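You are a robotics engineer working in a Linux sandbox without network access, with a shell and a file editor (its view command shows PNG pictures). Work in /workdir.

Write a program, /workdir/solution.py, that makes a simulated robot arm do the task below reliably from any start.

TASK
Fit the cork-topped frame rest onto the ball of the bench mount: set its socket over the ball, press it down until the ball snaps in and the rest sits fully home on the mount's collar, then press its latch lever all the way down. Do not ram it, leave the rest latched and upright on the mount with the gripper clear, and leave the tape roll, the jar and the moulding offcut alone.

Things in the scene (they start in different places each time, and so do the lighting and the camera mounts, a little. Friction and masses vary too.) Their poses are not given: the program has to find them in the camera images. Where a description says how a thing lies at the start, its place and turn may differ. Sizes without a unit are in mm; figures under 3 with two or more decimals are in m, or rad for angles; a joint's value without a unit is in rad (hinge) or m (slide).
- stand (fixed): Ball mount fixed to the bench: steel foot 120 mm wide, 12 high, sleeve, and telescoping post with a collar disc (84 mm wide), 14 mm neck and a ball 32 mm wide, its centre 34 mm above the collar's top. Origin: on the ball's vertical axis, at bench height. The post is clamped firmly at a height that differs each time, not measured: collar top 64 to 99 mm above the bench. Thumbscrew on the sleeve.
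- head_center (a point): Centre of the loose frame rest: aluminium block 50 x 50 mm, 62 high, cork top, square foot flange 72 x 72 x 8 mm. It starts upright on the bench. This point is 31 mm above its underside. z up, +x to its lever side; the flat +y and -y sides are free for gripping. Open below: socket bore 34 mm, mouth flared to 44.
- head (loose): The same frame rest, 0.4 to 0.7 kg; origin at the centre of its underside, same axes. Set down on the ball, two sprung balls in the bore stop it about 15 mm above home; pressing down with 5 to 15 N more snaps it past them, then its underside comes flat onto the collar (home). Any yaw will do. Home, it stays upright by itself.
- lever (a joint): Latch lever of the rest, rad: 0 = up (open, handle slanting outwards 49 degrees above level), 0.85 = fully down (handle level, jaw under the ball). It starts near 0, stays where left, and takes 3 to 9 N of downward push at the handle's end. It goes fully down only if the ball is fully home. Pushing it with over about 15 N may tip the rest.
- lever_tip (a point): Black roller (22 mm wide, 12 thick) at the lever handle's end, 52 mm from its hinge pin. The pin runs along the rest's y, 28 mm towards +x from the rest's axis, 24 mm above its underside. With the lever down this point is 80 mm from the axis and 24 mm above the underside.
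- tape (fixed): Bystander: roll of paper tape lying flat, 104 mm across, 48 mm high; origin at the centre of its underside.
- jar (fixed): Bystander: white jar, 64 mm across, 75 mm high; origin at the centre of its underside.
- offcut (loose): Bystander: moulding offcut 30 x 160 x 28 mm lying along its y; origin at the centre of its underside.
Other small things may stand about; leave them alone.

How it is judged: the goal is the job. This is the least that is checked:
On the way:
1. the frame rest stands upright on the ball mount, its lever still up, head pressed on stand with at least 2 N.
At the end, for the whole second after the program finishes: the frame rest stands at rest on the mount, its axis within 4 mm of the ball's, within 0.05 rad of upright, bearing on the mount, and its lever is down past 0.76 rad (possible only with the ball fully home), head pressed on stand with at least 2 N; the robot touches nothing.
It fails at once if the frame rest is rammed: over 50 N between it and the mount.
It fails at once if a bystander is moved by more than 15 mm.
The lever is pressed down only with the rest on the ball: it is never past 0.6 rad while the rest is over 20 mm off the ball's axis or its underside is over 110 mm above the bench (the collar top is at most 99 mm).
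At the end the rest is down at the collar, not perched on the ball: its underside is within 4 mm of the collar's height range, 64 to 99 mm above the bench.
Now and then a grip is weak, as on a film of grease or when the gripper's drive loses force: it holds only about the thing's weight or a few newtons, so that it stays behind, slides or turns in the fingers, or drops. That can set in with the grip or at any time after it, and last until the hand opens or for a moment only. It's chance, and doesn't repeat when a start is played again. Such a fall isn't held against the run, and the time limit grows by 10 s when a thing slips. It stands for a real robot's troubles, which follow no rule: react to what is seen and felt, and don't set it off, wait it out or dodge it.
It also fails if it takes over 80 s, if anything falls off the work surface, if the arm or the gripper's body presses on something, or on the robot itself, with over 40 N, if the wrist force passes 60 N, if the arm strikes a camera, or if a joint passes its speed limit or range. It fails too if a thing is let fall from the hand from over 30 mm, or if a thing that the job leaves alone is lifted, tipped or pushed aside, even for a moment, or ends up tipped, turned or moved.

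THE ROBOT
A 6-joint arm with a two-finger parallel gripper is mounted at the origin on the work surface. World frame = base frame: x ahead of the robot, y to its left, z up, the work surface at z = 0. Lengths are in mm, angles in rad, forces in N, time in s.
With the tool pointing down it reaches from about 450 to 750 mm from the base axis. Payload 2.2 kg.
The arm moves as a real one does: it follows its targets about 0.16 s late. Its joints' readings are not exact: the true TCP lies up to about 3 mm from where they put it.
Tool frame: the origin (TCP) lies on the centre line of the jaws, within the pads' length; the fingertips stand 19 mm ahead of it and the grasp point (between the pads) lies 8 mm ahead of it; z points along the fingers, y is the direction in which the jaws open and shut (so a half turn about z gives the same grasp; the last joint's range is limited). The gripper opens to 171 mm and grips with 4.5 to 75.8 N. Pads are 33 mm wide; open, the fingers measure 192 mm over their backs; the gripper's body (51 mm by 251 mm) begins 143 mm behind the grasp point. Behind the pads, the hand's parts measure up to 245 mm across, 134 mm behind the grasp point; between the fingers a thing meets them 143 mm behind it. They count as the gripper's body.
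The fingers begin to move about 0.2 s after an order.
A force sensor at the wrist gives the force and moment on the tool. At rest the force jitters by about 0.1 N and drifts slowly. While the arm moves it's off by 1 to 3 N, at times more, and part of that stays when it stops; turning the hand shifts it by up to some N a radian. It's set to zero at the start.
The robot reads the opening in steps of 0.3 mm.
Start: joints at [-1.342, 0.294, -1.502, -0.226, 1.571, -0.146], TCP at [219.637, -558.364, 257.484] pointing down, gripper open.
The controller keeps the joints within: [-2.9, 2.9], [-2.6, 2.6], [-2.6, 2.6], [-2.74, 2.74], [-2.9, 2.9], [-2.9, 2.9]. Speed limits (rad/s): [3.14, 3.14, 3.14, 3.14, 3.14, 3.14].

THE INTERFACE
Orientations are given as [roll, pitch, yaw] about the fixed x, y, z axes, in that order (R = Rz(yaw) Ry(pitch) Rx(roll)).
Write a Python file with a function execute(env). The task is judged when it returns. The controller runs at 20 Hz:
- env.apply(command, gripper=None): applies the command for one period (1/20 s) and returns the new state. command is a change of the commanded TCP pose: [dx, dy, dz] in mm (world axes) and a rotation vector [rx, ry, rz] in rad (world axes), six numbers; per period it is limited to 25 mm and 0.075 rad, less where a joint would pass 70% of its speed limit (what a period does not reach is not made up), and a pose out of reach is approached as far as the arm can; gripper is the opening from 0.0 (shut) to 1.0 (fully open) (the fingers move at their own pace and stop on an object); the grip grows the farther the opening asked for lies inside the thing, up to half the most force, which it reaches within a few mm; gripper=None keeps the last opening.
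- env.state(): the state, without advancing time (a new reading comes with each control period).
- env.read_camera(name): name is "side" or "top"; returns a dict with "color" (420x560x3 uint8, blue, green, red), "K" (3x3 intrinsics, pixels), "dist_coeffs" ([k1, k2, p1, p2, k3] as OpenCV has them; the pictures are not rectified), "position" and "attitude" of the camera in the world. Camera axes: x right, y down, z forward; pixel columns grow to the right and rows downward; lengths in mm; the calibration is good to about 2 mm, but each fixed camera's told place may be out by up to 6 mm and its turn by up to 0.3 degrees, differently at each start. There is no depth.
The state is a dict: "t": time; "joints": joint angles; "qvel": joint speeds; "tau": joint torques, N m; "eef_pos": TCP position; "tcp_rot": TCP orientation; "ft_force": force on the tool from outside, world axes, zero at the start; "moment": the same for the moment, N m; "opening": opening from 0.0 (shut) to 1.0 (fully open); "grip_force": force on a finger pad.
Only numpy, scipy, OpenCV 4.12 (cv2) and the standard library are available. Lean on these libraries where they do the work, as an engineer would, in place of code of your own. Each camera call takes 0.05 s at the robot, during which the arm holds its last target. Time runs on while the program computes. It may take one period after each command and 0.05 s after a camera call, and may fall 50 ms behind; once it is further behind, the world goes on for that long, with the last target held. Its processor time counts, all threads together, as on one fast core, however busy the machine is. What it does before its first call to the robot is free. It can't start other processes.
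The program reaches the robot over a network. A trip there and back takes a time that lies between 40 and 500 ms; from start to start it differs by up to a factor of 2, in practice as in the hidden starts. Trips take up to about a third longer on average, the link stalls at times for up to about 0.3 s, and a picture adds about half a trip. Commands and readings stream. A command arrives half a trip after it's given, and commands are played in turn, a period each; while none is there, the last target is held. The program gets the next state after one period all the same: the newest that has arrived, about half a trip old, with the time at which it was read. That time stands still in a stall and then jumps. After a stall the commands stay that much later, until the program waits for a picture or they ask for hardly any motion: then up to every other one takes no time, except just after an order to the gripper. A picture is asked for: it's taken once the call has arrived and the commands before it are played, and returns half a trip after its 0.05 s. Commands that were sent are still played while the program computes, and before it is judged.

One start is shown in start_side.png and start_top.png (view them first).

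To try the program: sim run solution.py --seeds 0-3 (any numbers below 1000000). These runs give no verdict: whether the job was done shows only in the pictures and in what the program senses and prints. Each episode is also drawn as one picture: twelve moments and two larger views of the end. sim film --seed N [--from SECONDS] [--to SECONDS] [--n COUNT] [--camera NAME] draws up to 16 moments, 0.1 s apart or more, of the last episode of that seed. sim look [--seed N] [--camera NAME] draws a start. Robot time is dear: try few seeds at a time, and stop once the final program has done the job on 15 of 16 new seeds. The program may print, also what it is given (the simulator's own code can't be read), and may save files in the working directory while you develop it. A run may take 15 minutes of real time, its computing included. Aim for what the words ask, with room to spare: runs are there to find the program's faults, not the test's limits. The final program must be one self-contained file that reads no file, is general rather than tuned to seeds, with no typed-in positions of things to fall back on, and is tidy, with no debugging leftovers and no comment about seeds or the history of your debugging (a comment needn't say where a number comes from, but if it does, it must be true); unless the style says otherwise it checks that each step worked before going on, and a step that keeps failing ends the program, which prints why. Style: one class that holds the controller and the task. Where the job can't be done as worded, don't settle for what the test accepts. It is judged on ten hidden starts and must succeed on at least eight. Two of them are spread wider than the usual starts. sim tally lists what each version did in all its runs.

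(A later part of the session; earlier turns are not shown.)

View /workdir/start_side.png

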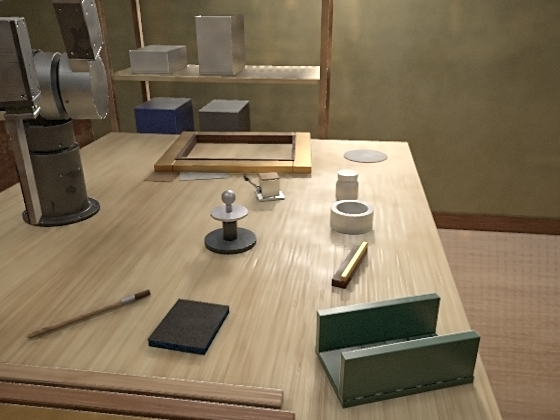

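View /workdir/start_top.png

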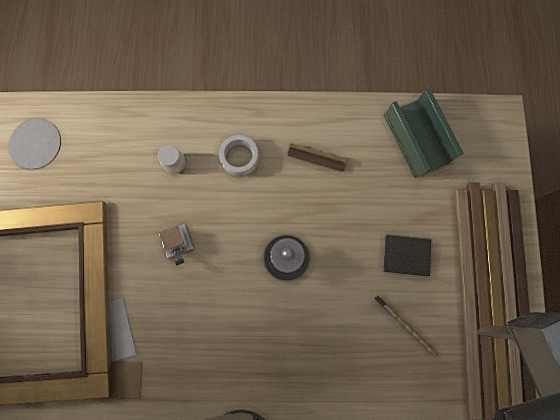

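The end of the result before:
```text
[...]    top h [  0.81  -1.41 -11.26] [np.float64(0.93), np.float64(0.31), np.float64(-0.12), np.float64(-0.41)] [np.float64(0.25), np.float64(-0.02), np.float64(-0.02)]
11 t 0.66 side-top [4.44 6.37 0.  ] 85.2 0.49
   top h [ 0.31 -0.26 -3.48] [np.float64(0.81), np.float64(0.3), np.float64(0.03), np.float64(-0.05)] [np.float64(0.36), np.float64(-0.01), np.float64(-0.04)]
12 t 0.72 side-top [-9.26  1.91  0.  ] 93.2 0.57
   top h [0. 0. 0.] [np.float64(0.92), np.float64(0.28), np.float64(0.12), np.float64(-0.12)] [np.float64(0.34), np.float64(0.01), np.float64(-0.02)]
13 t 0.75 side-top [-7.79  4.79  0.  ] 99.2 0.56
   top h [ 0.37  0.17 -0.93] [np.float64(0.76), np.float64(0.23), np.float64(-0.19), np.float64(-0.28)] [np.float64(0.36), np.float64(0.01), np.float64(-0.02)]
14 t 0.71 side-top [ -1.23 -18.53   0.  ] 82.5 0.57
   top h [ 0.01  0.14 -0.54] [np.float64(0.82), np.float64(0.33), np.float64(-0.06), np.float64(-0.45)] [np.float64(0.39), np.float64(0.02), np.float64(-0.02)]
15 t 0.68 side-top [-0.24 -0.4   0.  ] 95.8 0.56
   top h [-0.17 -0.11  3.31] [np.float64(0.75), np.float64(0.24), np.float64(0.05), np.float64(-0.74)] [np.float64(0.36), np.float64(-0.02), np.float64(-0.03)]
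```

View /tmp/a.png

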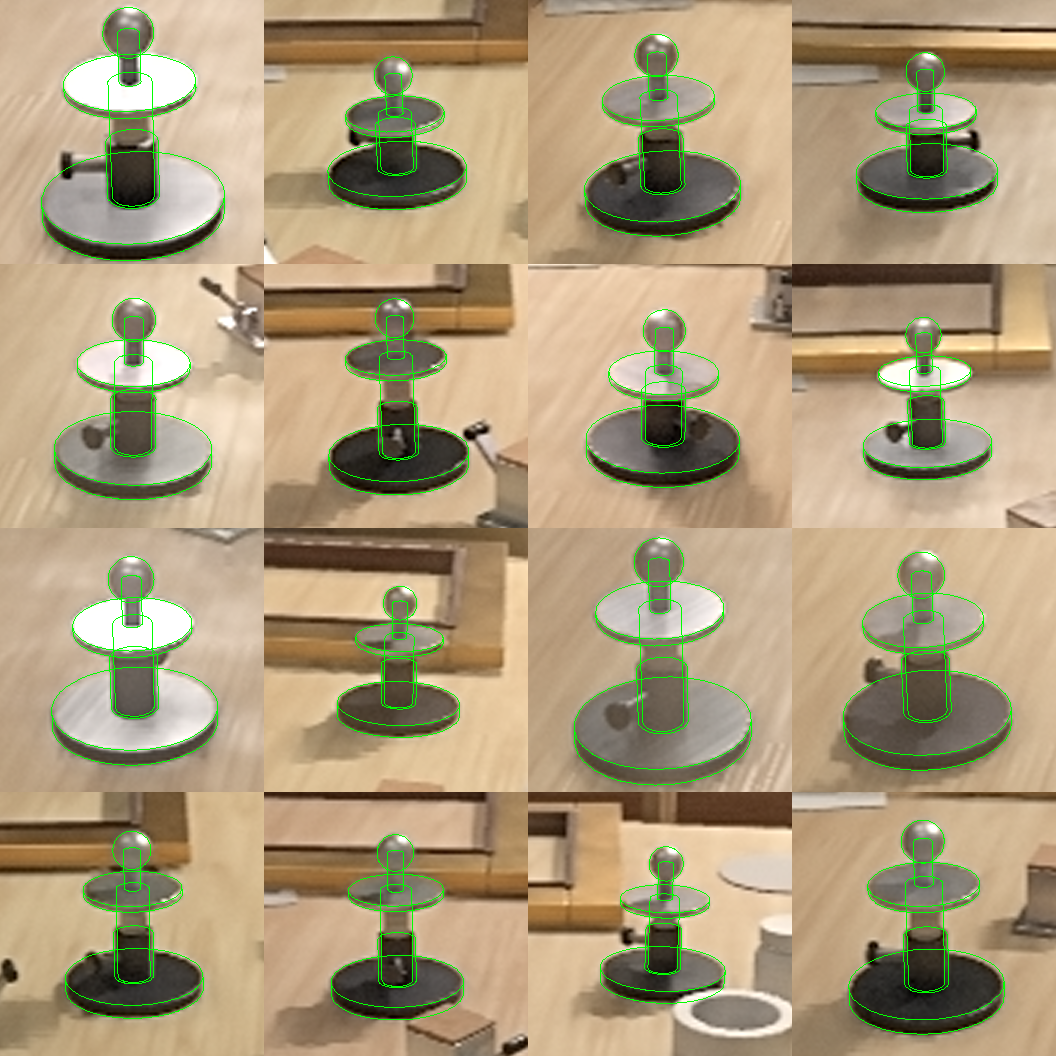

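```bash
cd /workdir; cat > exp_tail.py <<'E'

import pickle
def execute(env):
    v=V(); L=[]; imgs=[]
    top=v.prepare(env.read_camera('top')); side=v.prepare(env.read_camera('side'))
    rest=v.find_rest(top)[0][0]; st=v.find_stand(top)[0][0]; ss,_=v.side_stand(side,*st); col=ss[2]
    print(rest,st,ss)
    s=env.state()
    C={'p':s['eef_pos'].copy(),'R':Rotation.from_euler('xyz',s['tcp_rot']),'s':s,'tag':''}
    def step(d=(0,0,0),r=(0,0,0),g=None):
        C['p']=C['p']+d; C['R']=Rotation.from_rotvec(r)*C['R']
        C['s']=s=env.apply(np.r_[d,r],g); L.append(dict(s,cmd=C['p'].copy(),cR=C['R'].as_euler('xyz'),tag=C['tag'])); return s
    def hold(n,g=None):
        for i in range(n): step(g=g)
    def move(p,yaw,T,g=None):
        d=np.array(p)-C['p']; r=(Rotation.from_euler('xyz',[np.pi,0,yaw])*C['R'].inv()).as_rotvec()
        u=np.linspace(0,1,int(T*20)+1); u=np.diff(u**3*(10-15*u+6*u*u))
        for k in u: step(d*k,r*k,g)
    def tag(t): C['tag']=t
    def snap(): imgs.append((env.read_camera('top'),env.read_camera('side'),C['s']))
    try:
        yaw=(rest[2]-0+np.pi/2)%np.pi-np.pi/2
        tag('hold');hold(10)
        tag('over');move([*rest[:2],200],yaw,3,0.5);hold(20)
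        tag('down');move([*rest[:2],110],yaw,1);hold(15)
        move([*rest[:2],42],yaw,1.5);hold(20);snap()
        tag('close');hold(40,0.2)
        tag('lift');move([*rest[:2],42+col+65],yaw,2);hold(20)
        tag('carry');move([*st,42+col+65],yaw,2);hold(25);snap()
        f0=C['s']['ft_force'].copy()
        tag('ins')
        for i in range(420):
            f=C['s']['ft_force']-f0
            if f[2]>26: break
            lat=np.where(abs(f[:2])>1.5,f[:2],0)*0.015
            step((*lat,-0.3 if f[2]<6 else -0.12))
        tag('held');hold(25)
        tag('latx');[step((0.1,0,0)) for i in range(12)];hold(20);[step((-0.1,0,0)) for i in range(12)]
        tag('laty');[step((0,0.1,0)) for i in range(12)];hold(20);[step((0,-0.1,0)) for i in range(12)]
        tag('open');hold(25,0.5)
        p=C['s']['eef_pos'].copy();print('home',p,p[2]-42,col)
        tag('up');move(C['p']+(0,0,70),yaw,1);
        u=np.array([np.cos(rest[2]),np.sin(rest[2]),0]);z0=p[2]-42
        move(np.r_[p[:2],z0+19+80]+u*68,yaw,1.5,0.0);hold(25);snap()
        f0=C['s']['ft_force'].copy();tag('lever')
        for i in range(300):
            f=C['s']['ft_force']-f0
            if f[2]>11 or C['p'][2]<z0+19+22: break
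            step(u*0.05+(0,0,-0.25))
        hold(15);tag('away');move(C['p']+(0,0,120),yaw,1.5);hold(10);snap()
    finally:
        pickle.dump((L,imgs),open('exp.pkl','wb'))
E
cat vis.py exp_tail.py > exp.py; sim run exp.py --seeds 8-8
cat > pl.py <<'E'
import pickle,sys,numpy as np,matplotlib;matplotlib.use('Agg');import matplotlib.pyplot as P
L=pickle.load(open(sys.argv[1],'rb'))[0]
g=lambda k:np.array([l[k] for l in L]);t=g('t')
m=(t>float(sys.argv[2]))&(t<float(sys.argv[3])) if len(sys.argv)>2 else t>-1
f,a=P.subplots(6,1,figsize=(17,15),sharex=True)
a[0].plot(t[m],g('eef_pos')[m,2],t[m],g('cmd')[m,2]);a[1].plot(t[m],np.clip(g('eef_pos')-g('cmd'),-10,10)[m]);a[2].plot(t[m],g('ft_force')[m]);a[3].plot(t[m],g('moment')[m]);a[4].plot(t[m],g('opening')[m]*171,t[m],g('grip_force')[m])
r=g('tcp_rot');a[5].plot(t[m],np.c_[r[:,0]%(2*np.pi)-np.pi,r[:,1]][m])
for i,l in enumerate(L):
    if m[i] and l['tag']!=L[i-1]['tag']:
        a[0].text(t[i],a[0].get_ylim()[1],l['tag'],rotation=45)
        for x in a:x.axvline(t[i],c='k',lw=.4)
for x in a:x.grid()
P.tight_layout();P.savefig('/tmp/p.png',dpi=90)
E
python3 pl.py exp.pkl
```

```text
seed 8: ran (58.39 s, 0.66 s of it while the program computed)
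  peaks (forces smoothed over 0.04 s; joint_speed as a share of its limit): {'wrist_N': 52.15, 'joint_speed': 0.37}
  printed:
    [554.49826181 188.4130459    5.77783197] [ 548.44140625 -190.1484375 ] [ 548.44140625 -192.81510417   79.16666667]
    home [ 552.34470539 -191.47574746  124.05617951] 82.05617950611622 79.16666666666667
seed 8 drawn, picture: /workdir/pics/film_17_8.png
1 run
Traceback (most recent call last):
  File "/workdir/pl.py", line 1, in <module>
    import pickle,sys,numpy as np,matplotlib;matplotlib.use('Agg');import matplotlib.pyplot as P
    ^^^^^^^^^^^^^^^^^^^^^^^^^^^^^^^^^^^^^^^^
ModuleNotFoundError: No module named 'matplotlib'
```

```bash
cd /workdir; cat > pl.py <<'E'
import pickle,sys,numpy as np,cv2
L=pickle.load(open(sys.argv[1],'rb'))[0]
g=lambda k:np.array([l[k] for l in L]);t=g('t')
m=(t>float(sys.argv[2]))&(t<float(sys.argv[3])) if len(sys.argv)>2 else t>-1
r=g('tcp_rot')
P=[('z,cmdz',np.c_[g('eef_pos')[:,2],g('cmd')[:,2]]),('pos-cmd',np.clip(g('eef_pos')-g('cmd'),-12,12)),('F',g('ft_force')),('M',g('moment')),('open,grip',np.c_[g('opening')*171,g('grip_force')]),('roll,pitch',np.c_[r[:,0]%(2*np.pi)-np.pi,r[:,1]])]
W,H=1700,230;im=np.full((H*len(P)+20,W+70,3),255,'u1');T=t[m];X=lambda x:60+(x-T[0])/(T[-1]-T[0])*W
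tx=lambda s,x,y:cv2.putText(im,s,(int(x),int(y)),0,.42,(0,0,0),1,cv2.LINE_AA)
for x in np.arange(np.ceil(T[0]),T[-1],1 if T[-1]-T[0]<30 else 2): cv2.line(im,(int(X(x)),0),(int(X(x)),H*6),(230,)*3);tx('%d'%x,X(x),H*6+14)
for k,(n,y) in enumerate(P):
    y=y[m];lo,hi=y.min(),y.max()+1e-6;Y=lambda v:k*H+H-8-(v-lo)/(hi-lo)*(H-25)
    st=10**np.floor(np.log10((hi-lo)/3));st*=[1,2,5][int(np.searchsorted([8,16],(hi-lo)/st))]
    for v in np.arange(np.ceil(lo/st)*st,hi,st): cv2.line(im,(60,int(Y(v))),(W+60,int(Y(v))),(220,)*3);tx('%.3g'%v,2,Y(v)+4)
    tx(n,70,k*H+28)
    for j in range(y.shape[1]): cv2.polylines(im,[np.c_[X(T),Y(y[:,j])].astype('i4')],False,[(0,0,220),(0,150,0),(220,0,0)][j],1,cv2.LINE_AA)
c=0
for i,l in enumerate(L):
    if m[i] and l['tag']!=L[i-1]['tag']: cv2.line(im,(int(X(t[i])),0),(int(X(t[i])),H*6),(150,)*3);tx(l['tag'],X(t[i]),10+12*(c%3));c+=1
cv2.imwrite('/tmp/p.png',im)
E
python3 pl.py exp.pkl
```

View /tmp/p.png

View /workdir/pics/film_17_8.png

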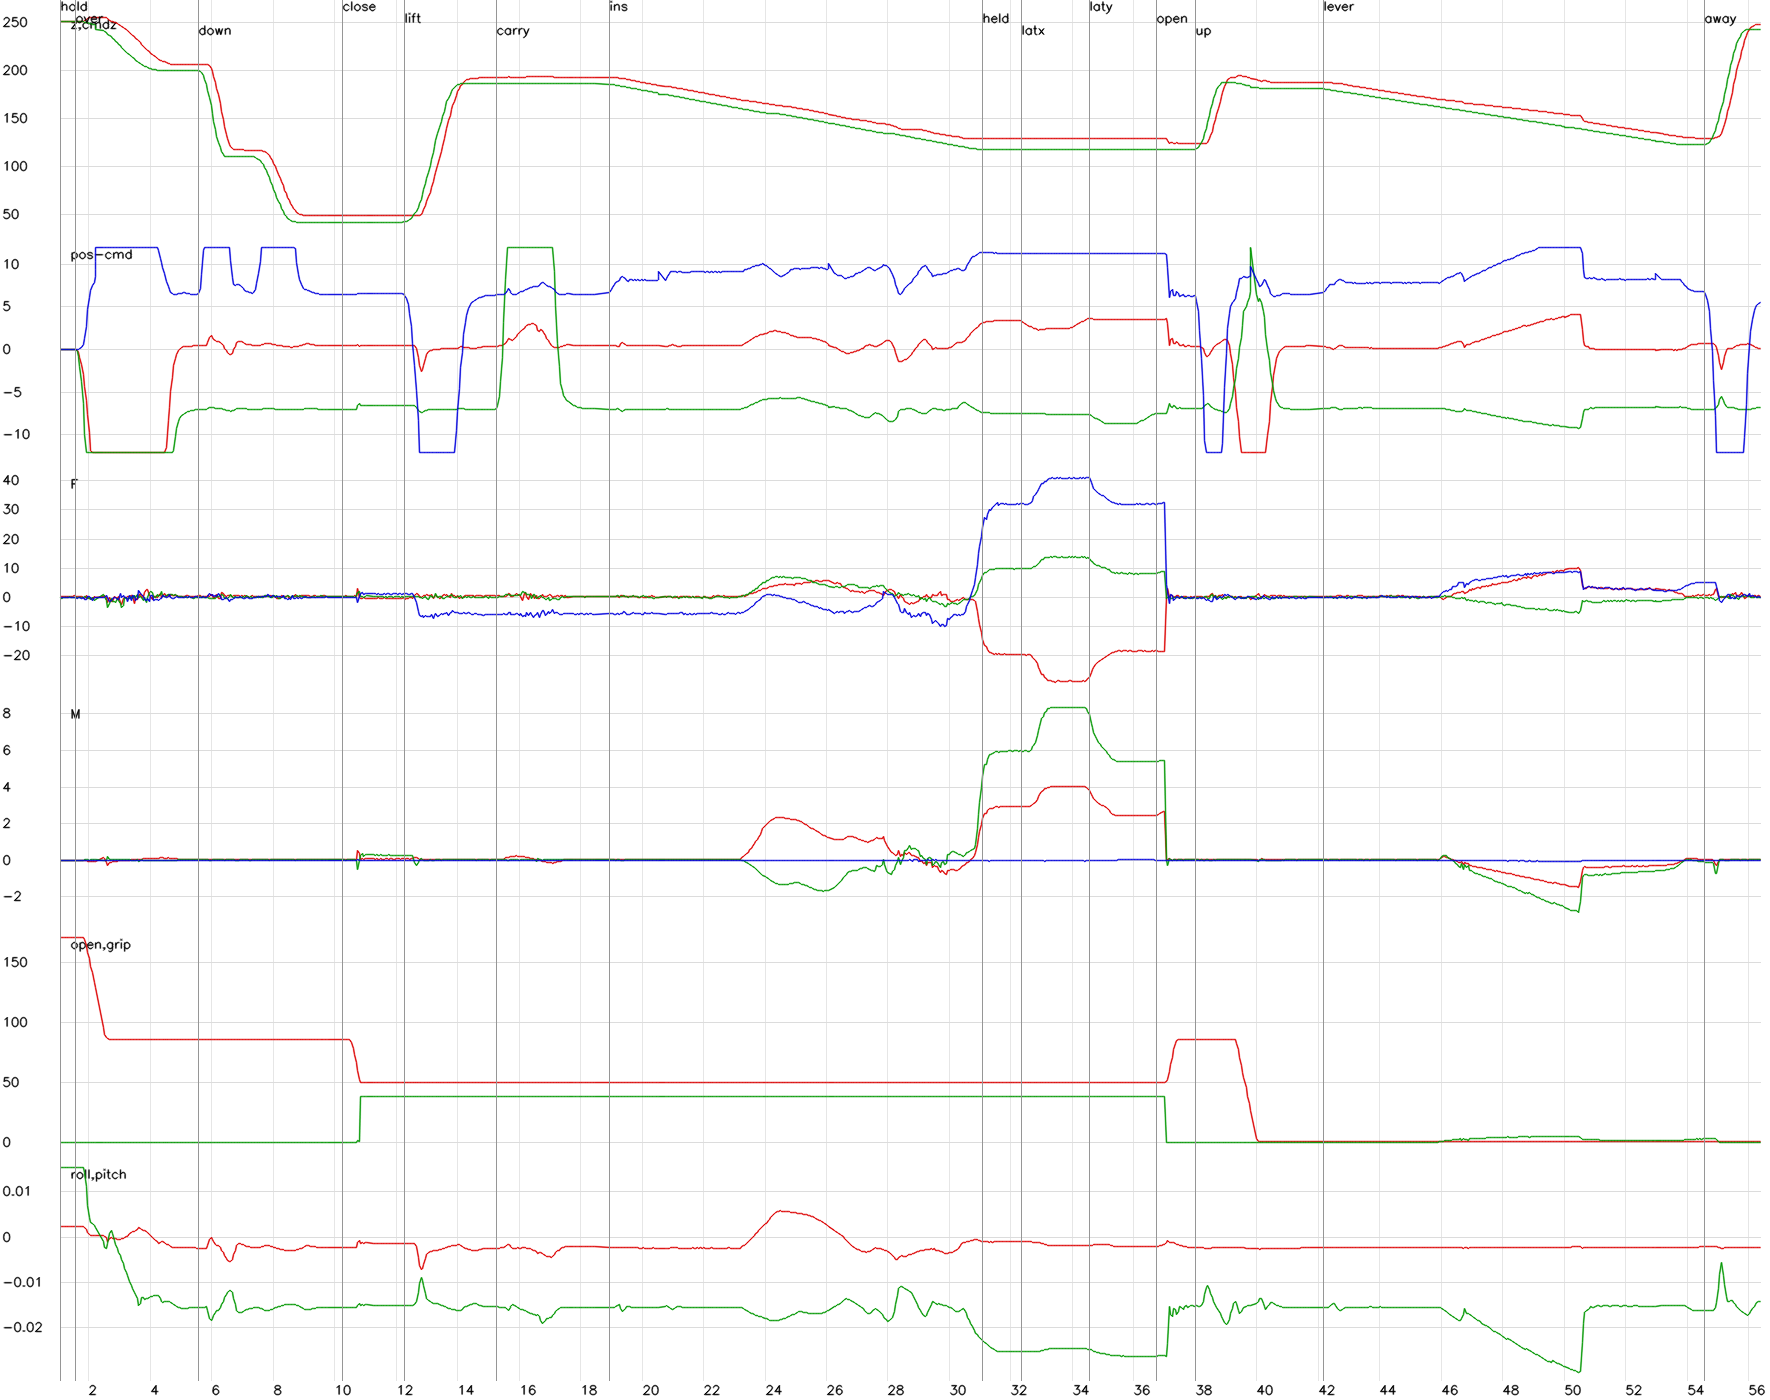

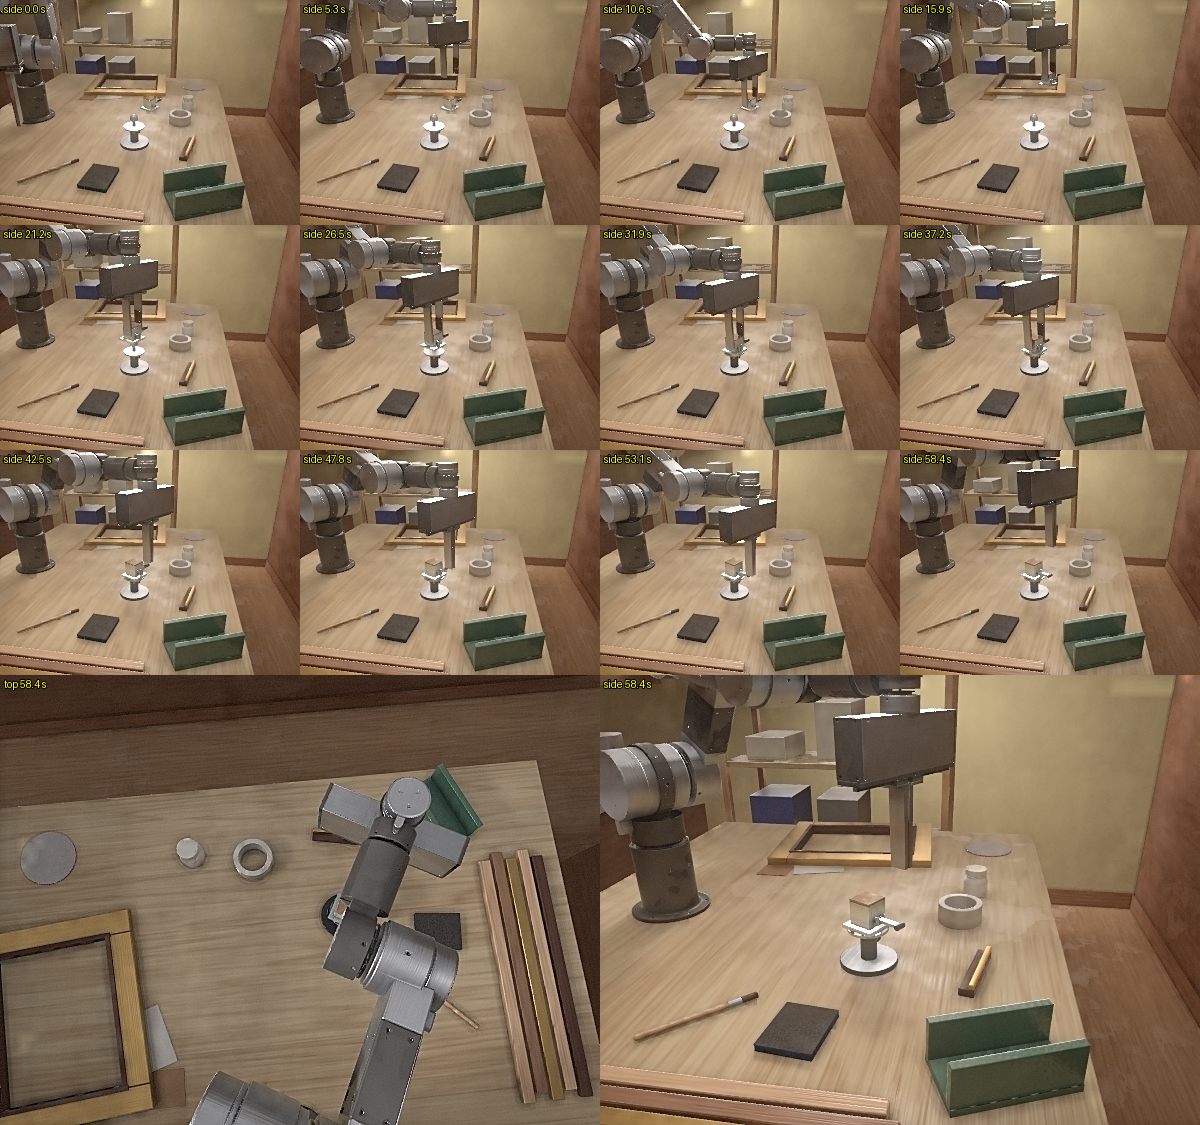

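```bash
cd /workdir; cat > idn.py <<'E'
import pickle,numpy as np
from scipy.optimize import least_squares
np.set_printoptions(precision=4,suppress=True,linewidth=200)
L=pickle.load(open('exp.pkl','rb'))[0]
g=lambda k:np.array([l[k] for l in L]);t=g('t');q=g('joints');p=g('eef_pos');F=g('ft_force');tau=g('tau');M=g('moment');cmd=g('cmd')
c,s=np.cos(q[:,0]),np.sin(q[:,0]);r=p[:,0]*c+p[:,1]*s;w=-p[:,0]*s+p[:,1]*c
a=q[:,1];b=a-q[:,2];d=b+q[:,3]
A=np.r_[np.c_[np.sin(a),np.sin(b),np.sin(d),np.cos(d),0*a,0*a+1],np.c_[np.cos(a),np.cos(b),np.cos(d),-np.sin(d),0*a+1,0*a]]
x=np.linalg.lstsq(A,np.r_[r,p[:,2]],rcond=None)[0];print(x,np.abs(A@x-np.r_[r,p[:,2]]).max(),w.mean(),w.std())
def av(a,b):m=(t>a)&(t<b);return [z[m].mean(0) for z in (q,tau,F,p,M,cmd)]
A1,B=av(35.8,36.8),av(37.6,38.1)
for u,v in zip(A1,B):print(u-v)
print('k',(A1[1]-B[1])/(A1[0]-B[0]))
for i in np.nonzero((t>26.5)&(t<31.8))[0][::2]:print(round(t[i],2),(cmd[i]+[.4,-7,6.4]).round(2),p[i].round(2),F[i].round(1),M[i].round(2))
print(np.unique(np.diff(t).round(3),return_counts=True))
E
python3 idn.py
```

```text
[314.6558 287.1606 221.949  298.5601 319.2162   0.5089] 0.01676929919076997 86.23022874096081 1.233749075960681
[ 0.0017 -0.0054  0.0026 -0.003  -0.0001  0.0007]
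[ 1.2553  8.5203 -6.0259 -0.7586  0.3972  0.2796]
[-18.5451   8.1658  32.1408]
[ 3.1073 -0.5462  4.986 ]
[2.3937 5.3759 0.0225]
[ 0.      0.7263 -0.0756]
k [  730.3842 -1567.4409 -2353.2155   252.6297 -2886.0637   388.5953]
26.55 [ 552.39 -192.6   148.83] [ 551.7  -192.51  150.86] [ 3.6  3.6 -4.9] [ 1.15 -0.96 -0.01]
26.65 [ 552.48 -192.5   148.23] [ 551.65 -192.46  150.18] [ 3.2  4.2 -4.9] [ 1.27 -0.77 -0.01]
26.75 [ 552.56 -192.38  147.63] [ 551.73 -192.47  149.67] [ 2.5  4.4 -4.6] [ 1.32 -0.61 -0.01]
26.86 [ 552.62 -192.25  147.03] [ 551.92 -192.54  149.21] [ 2.4  4.6 -5.1] [ 1.29 -0.54 -0.01]
26.94 [ 552.67 -192.12  146.43] [ 552.09 -192.62  148.87] [ 2.   4.  -4.9] [ 1.23 -0.53 -0.01]
27.04 [ 552.72 -192.01  145.83] [ 552.26 -192.69  148.42] [ 2.   3.6 -4.9] [ 1.15 -0.53 -0.  ]
27.15 [ 552.75 -191.91  145.23] [ 552.44 -192.73  147.96] [ 1.9  3.5 -4.1] [ 1.1  -0.42 -0.01]
27.25 [ 552.77 -191.82  144.63] [ 552.67 -192.77  147.63] [ 1.5  3.4 -3.3] [ 1.05 -0.37 -0.01]
27.35 [ 552.79 -191.72  144.03] [ 552.89 -192.71  147.23] [ 2.1  3.4 -3. ] [ 0.99 -0.47 -0.01]
27.46 [ 552.85 -191.63  143.43] [ 552.97 -192.39  146.49] [ 2.5  3.4 -3. ] [ 1.06 -0.57 -0.01]
27.55 [ 552.91 -191.53  142.83] [ 552.91 -192.02  145.71] [ 2.6  3.6 -2.9] [ 1.11 -0.59 -0.02]
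27.64 [ 552.97 -191.42  142.23] [ 552.92 -191.87  145.16] [ 1.6  4.1 -1.6] [ 1.24 -0.3  -0.01]
27.75 [ 552.97 -191.31  141.63] [ 553.13 -191.94  144.82] [ 1.5  4.1 -1. ] [ 1.17 -0.34 -0.01]
27.85 [ 552.97 -191.19  141.03] [ 553.38 -192.05  144.53] [0.6 4.1 1.9] [ 1.28  0.02 -0.  ]
27.94 [ 552.97 -191.09  140.79] [ 553.59 -192.26  144.18] [2.4 2.7 1.3] [ 0.86 -0.58 -0.03]
28.04 [ 553.03 -191.02  140.55] [ 553.65 -192.42  143.66] [2.8 1.8 1. ] [ 0.6  -0.7  -0.01]
28.14 [ 553.1  -191.    140.31] [ 553.32 -192.44  142.74] [2.4 1.3 1. ] [ 0.4  -0.6  -0.02]
28.25 [ 553.16 -191.    139.89] [ 552.36 -192.13  141.11] [ 1.   0.8 -0.6] [ 0.26 -0.3  -0.01]
28.35 [ 553.16 -191.    139.29] [ 551.34 -191.3   139.39] [-0.2  1.7 -2.5] [ 0.52  0.18 -0.03]
28.45 [ 553.16 -191.    138.69] [ 551.34 -190.98  138.85] [ 0.4  0.9 -5.2] [ 0.29 -0.04 -0.03]
28.55 [ 553.16 -191.    138.09] [ 551.55 -191.01  138.88] [-1.5  1.2 -3.9] [ 0.42  0.53 -0.02]
28.66 [ 553.1  -191.    137.49] [ 551.72 -190.88  138.64] [-2.1  1.4 -5.8] [ 0.4   0.68 -0.03]
28.75 [ 553.02 -191.    136.89] [ 552.   -190.95  138.35] [-1.8  0.5 -6.8] [0.25 0.58 0.01]
28.83 [ 552.95 -191.    136.29] [ 552.33 -191.03  138.16] [-1.9  0.9 -6.3] [0.28 0.64 0.04]
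28.95 [ 552.89 -191.    135.69] [ 552.87 -191.21  138.1 ] [-1.3  0.5 -6.2] [0.18 0.53 0.03]
29.05 [ 552.83 -191.    135.09] [ 553.29 -191.41  138.03] [ 0.  -0.5 -6.4] [-0.05  0.19 -0.02]
29.15 [ 552.83 -191.    134.49] [ 553.56 -191.51  137.8 ] [ 0.3 -0.5 -5.1] [-0.15  0.08 -0.  ]
29.25 [ 552.83 -191.    133.89] [ 553.51 -191.48  137.23] [ 0.9 -1.5 -6.3] [-0.31 -0.21  0.02]
29.35 [ 552.83 -191.02  133.29] [ 553.   -191.16  136.08] [ 0.1 -0.2 -5.8] [-0.1   0.17 -0.02]
29.45 [ 552.83 -191.02  132.69] [ 552.49 -190.89  134.85] [ 1.2 -1.4 -9. ] [-0.39 -0.3   0.02]
29.56 [ 552.83 -191.07  132.09] [ 552.61 -191.03  134.36] [ 0.8 -1.3 -7.9] [-0.35 -0.08  0.03]
29.65 [ 552.83 -191.12  131.49] [ 552.57 -191.13  133.82] [ 1.3 -2.1 -8.8] [-0.49 -0.21 -0.02]
29.75 [ 552.86 -191.2   130.89] [ 552.56 -191.27  133.3 ] [ 0.8 -2.  -9.2] [-0.56 -0.14 -0.02]
29.85 [ 552.86 -191.27  130.29] [ 552.54 -191.4   132.76] [ 1.1 -3.  -9.8] [-0.71 -0.23  0.01]
29.95 [ 552.86 -191.37  129.69] [ 552.61 -191.42  132.34] [-0.8 -2.  -7.3] [-0.53  0.32  0.  ]
30.05 [ 552.86 -191.44  129.09] [ 552.69 -191.42  131.89] [-1.2 -2.1 -6.9] [-0.52  0.44  0.  ]
30.14 [ 552.81 -191.51  128.49] [ 552.86 -191.46  131.48] [-1.3 -2.2 -5.9] [-0.52  0.49 -0.01]
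30.25 [ 552.76 -191.58  127.89] [ 553.13 -191.43  130.99] [-0.7 -2.2 -6.1] [-0.55  0.38 -0.  ]
30.36 [ 552.76 -191.65  127.29] [ 553.21 -191.13  130.2 ] [-0.7 -1.8 -6.1] [-0.43  0.3   0.  ]
30.44 [ 552.76 -191.71  126.69] [ 553.25 -190.87  129.58] [-0.2 -0.8 -5.9] [-0.29  0.23 -0.01]
30.55 [ 552.76 -191.71  126.09] [ 553.61 -190.99  129.37] [-0.6 -0.5 -3. ] [-0.14  0.41 -0.02]
30.65 [ 552.76 -191.71  125.49] [ 554.   -191.21  129.35] [-0.6 -0.2 -1. ] [-0.07  0.51 -0.01]
30.75 [ 552.76 -191.71  124.89] [ 554.42 -191.49  129.32] [-0.7  0.2  2.2] [ 0.12  0.62 -0.02]
30.85 [ 552.73 -191.71  124.65] [ 554.84 -191.77  129.29] [-1.5  1.3  6.9] [ 0.41  0.86 -0.02]
30.95 [ 552.63 -191.67  124.41] [ 554.98 -191.84  129.23] [-7.1  4.3 15. ] [ 1.24  2.5  -0.02]
31.05 [ 552.37 -191.54  124.17] [ 555.07 -191.88  129.18] [-11.9   6.5  21.1] [ 1.94  3.96 -0.03]
31.15 [ 552.37 -191.54  124.17] [ 555.17 -191.92  129.13] [-16.4   8.6  27.3] [ 2.57  5.21 -0.03]
31.25 [ 552.37 -191.54  124.17] [ 555.25 -191.95  129.09] [-17.9   8.9  28.5] [ 2.69  5.49 -0.01]
31.35 [ 552.37 -191.54  124.17] [ 555.29 -191.97  129.08] [-19.    9.7  30. ] [ 2.84  5.76 -0.02]
31.45 [ 552.37 -191.54  124.17] [ 555.31 -191.98  129.06] [-19.4   9.7  31.6] [ 2.9  5.9 -0. ]
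31.56 [ 552.37 -191.54  124.17] [ 555.32 -191.99  129.06] [-19.4  10.   32.4] [ 2.94  5.96 -0.03]
31.65 [ 552.37 -191.54  124.17] [ 555.32 -191.99  129.06] [-19.4   9.9  32.1] [ 2.92  5.94 -0.02]
31.75 [ 552.37 -191.54  124.17] [ 555.32 -191.99  129.06] [-19.5  10.   32.1] [ 2.94  5.96 -0.03]
(array([0.   , 0.008, 0.017, 0.025, 0.033, 0.042, 0.05 , 0.058, 0.067, 0.075, 0.1  , 0.158, 0.192, 0.2  , 0.225, 0.233, 0.267, 0.475, 0.492]), array([ 25,   1,   2,  11,  63, 243, 414, 237,  65,  10,   1,   2,   2,   1,   1,   1,   1,   2,   1]))
```

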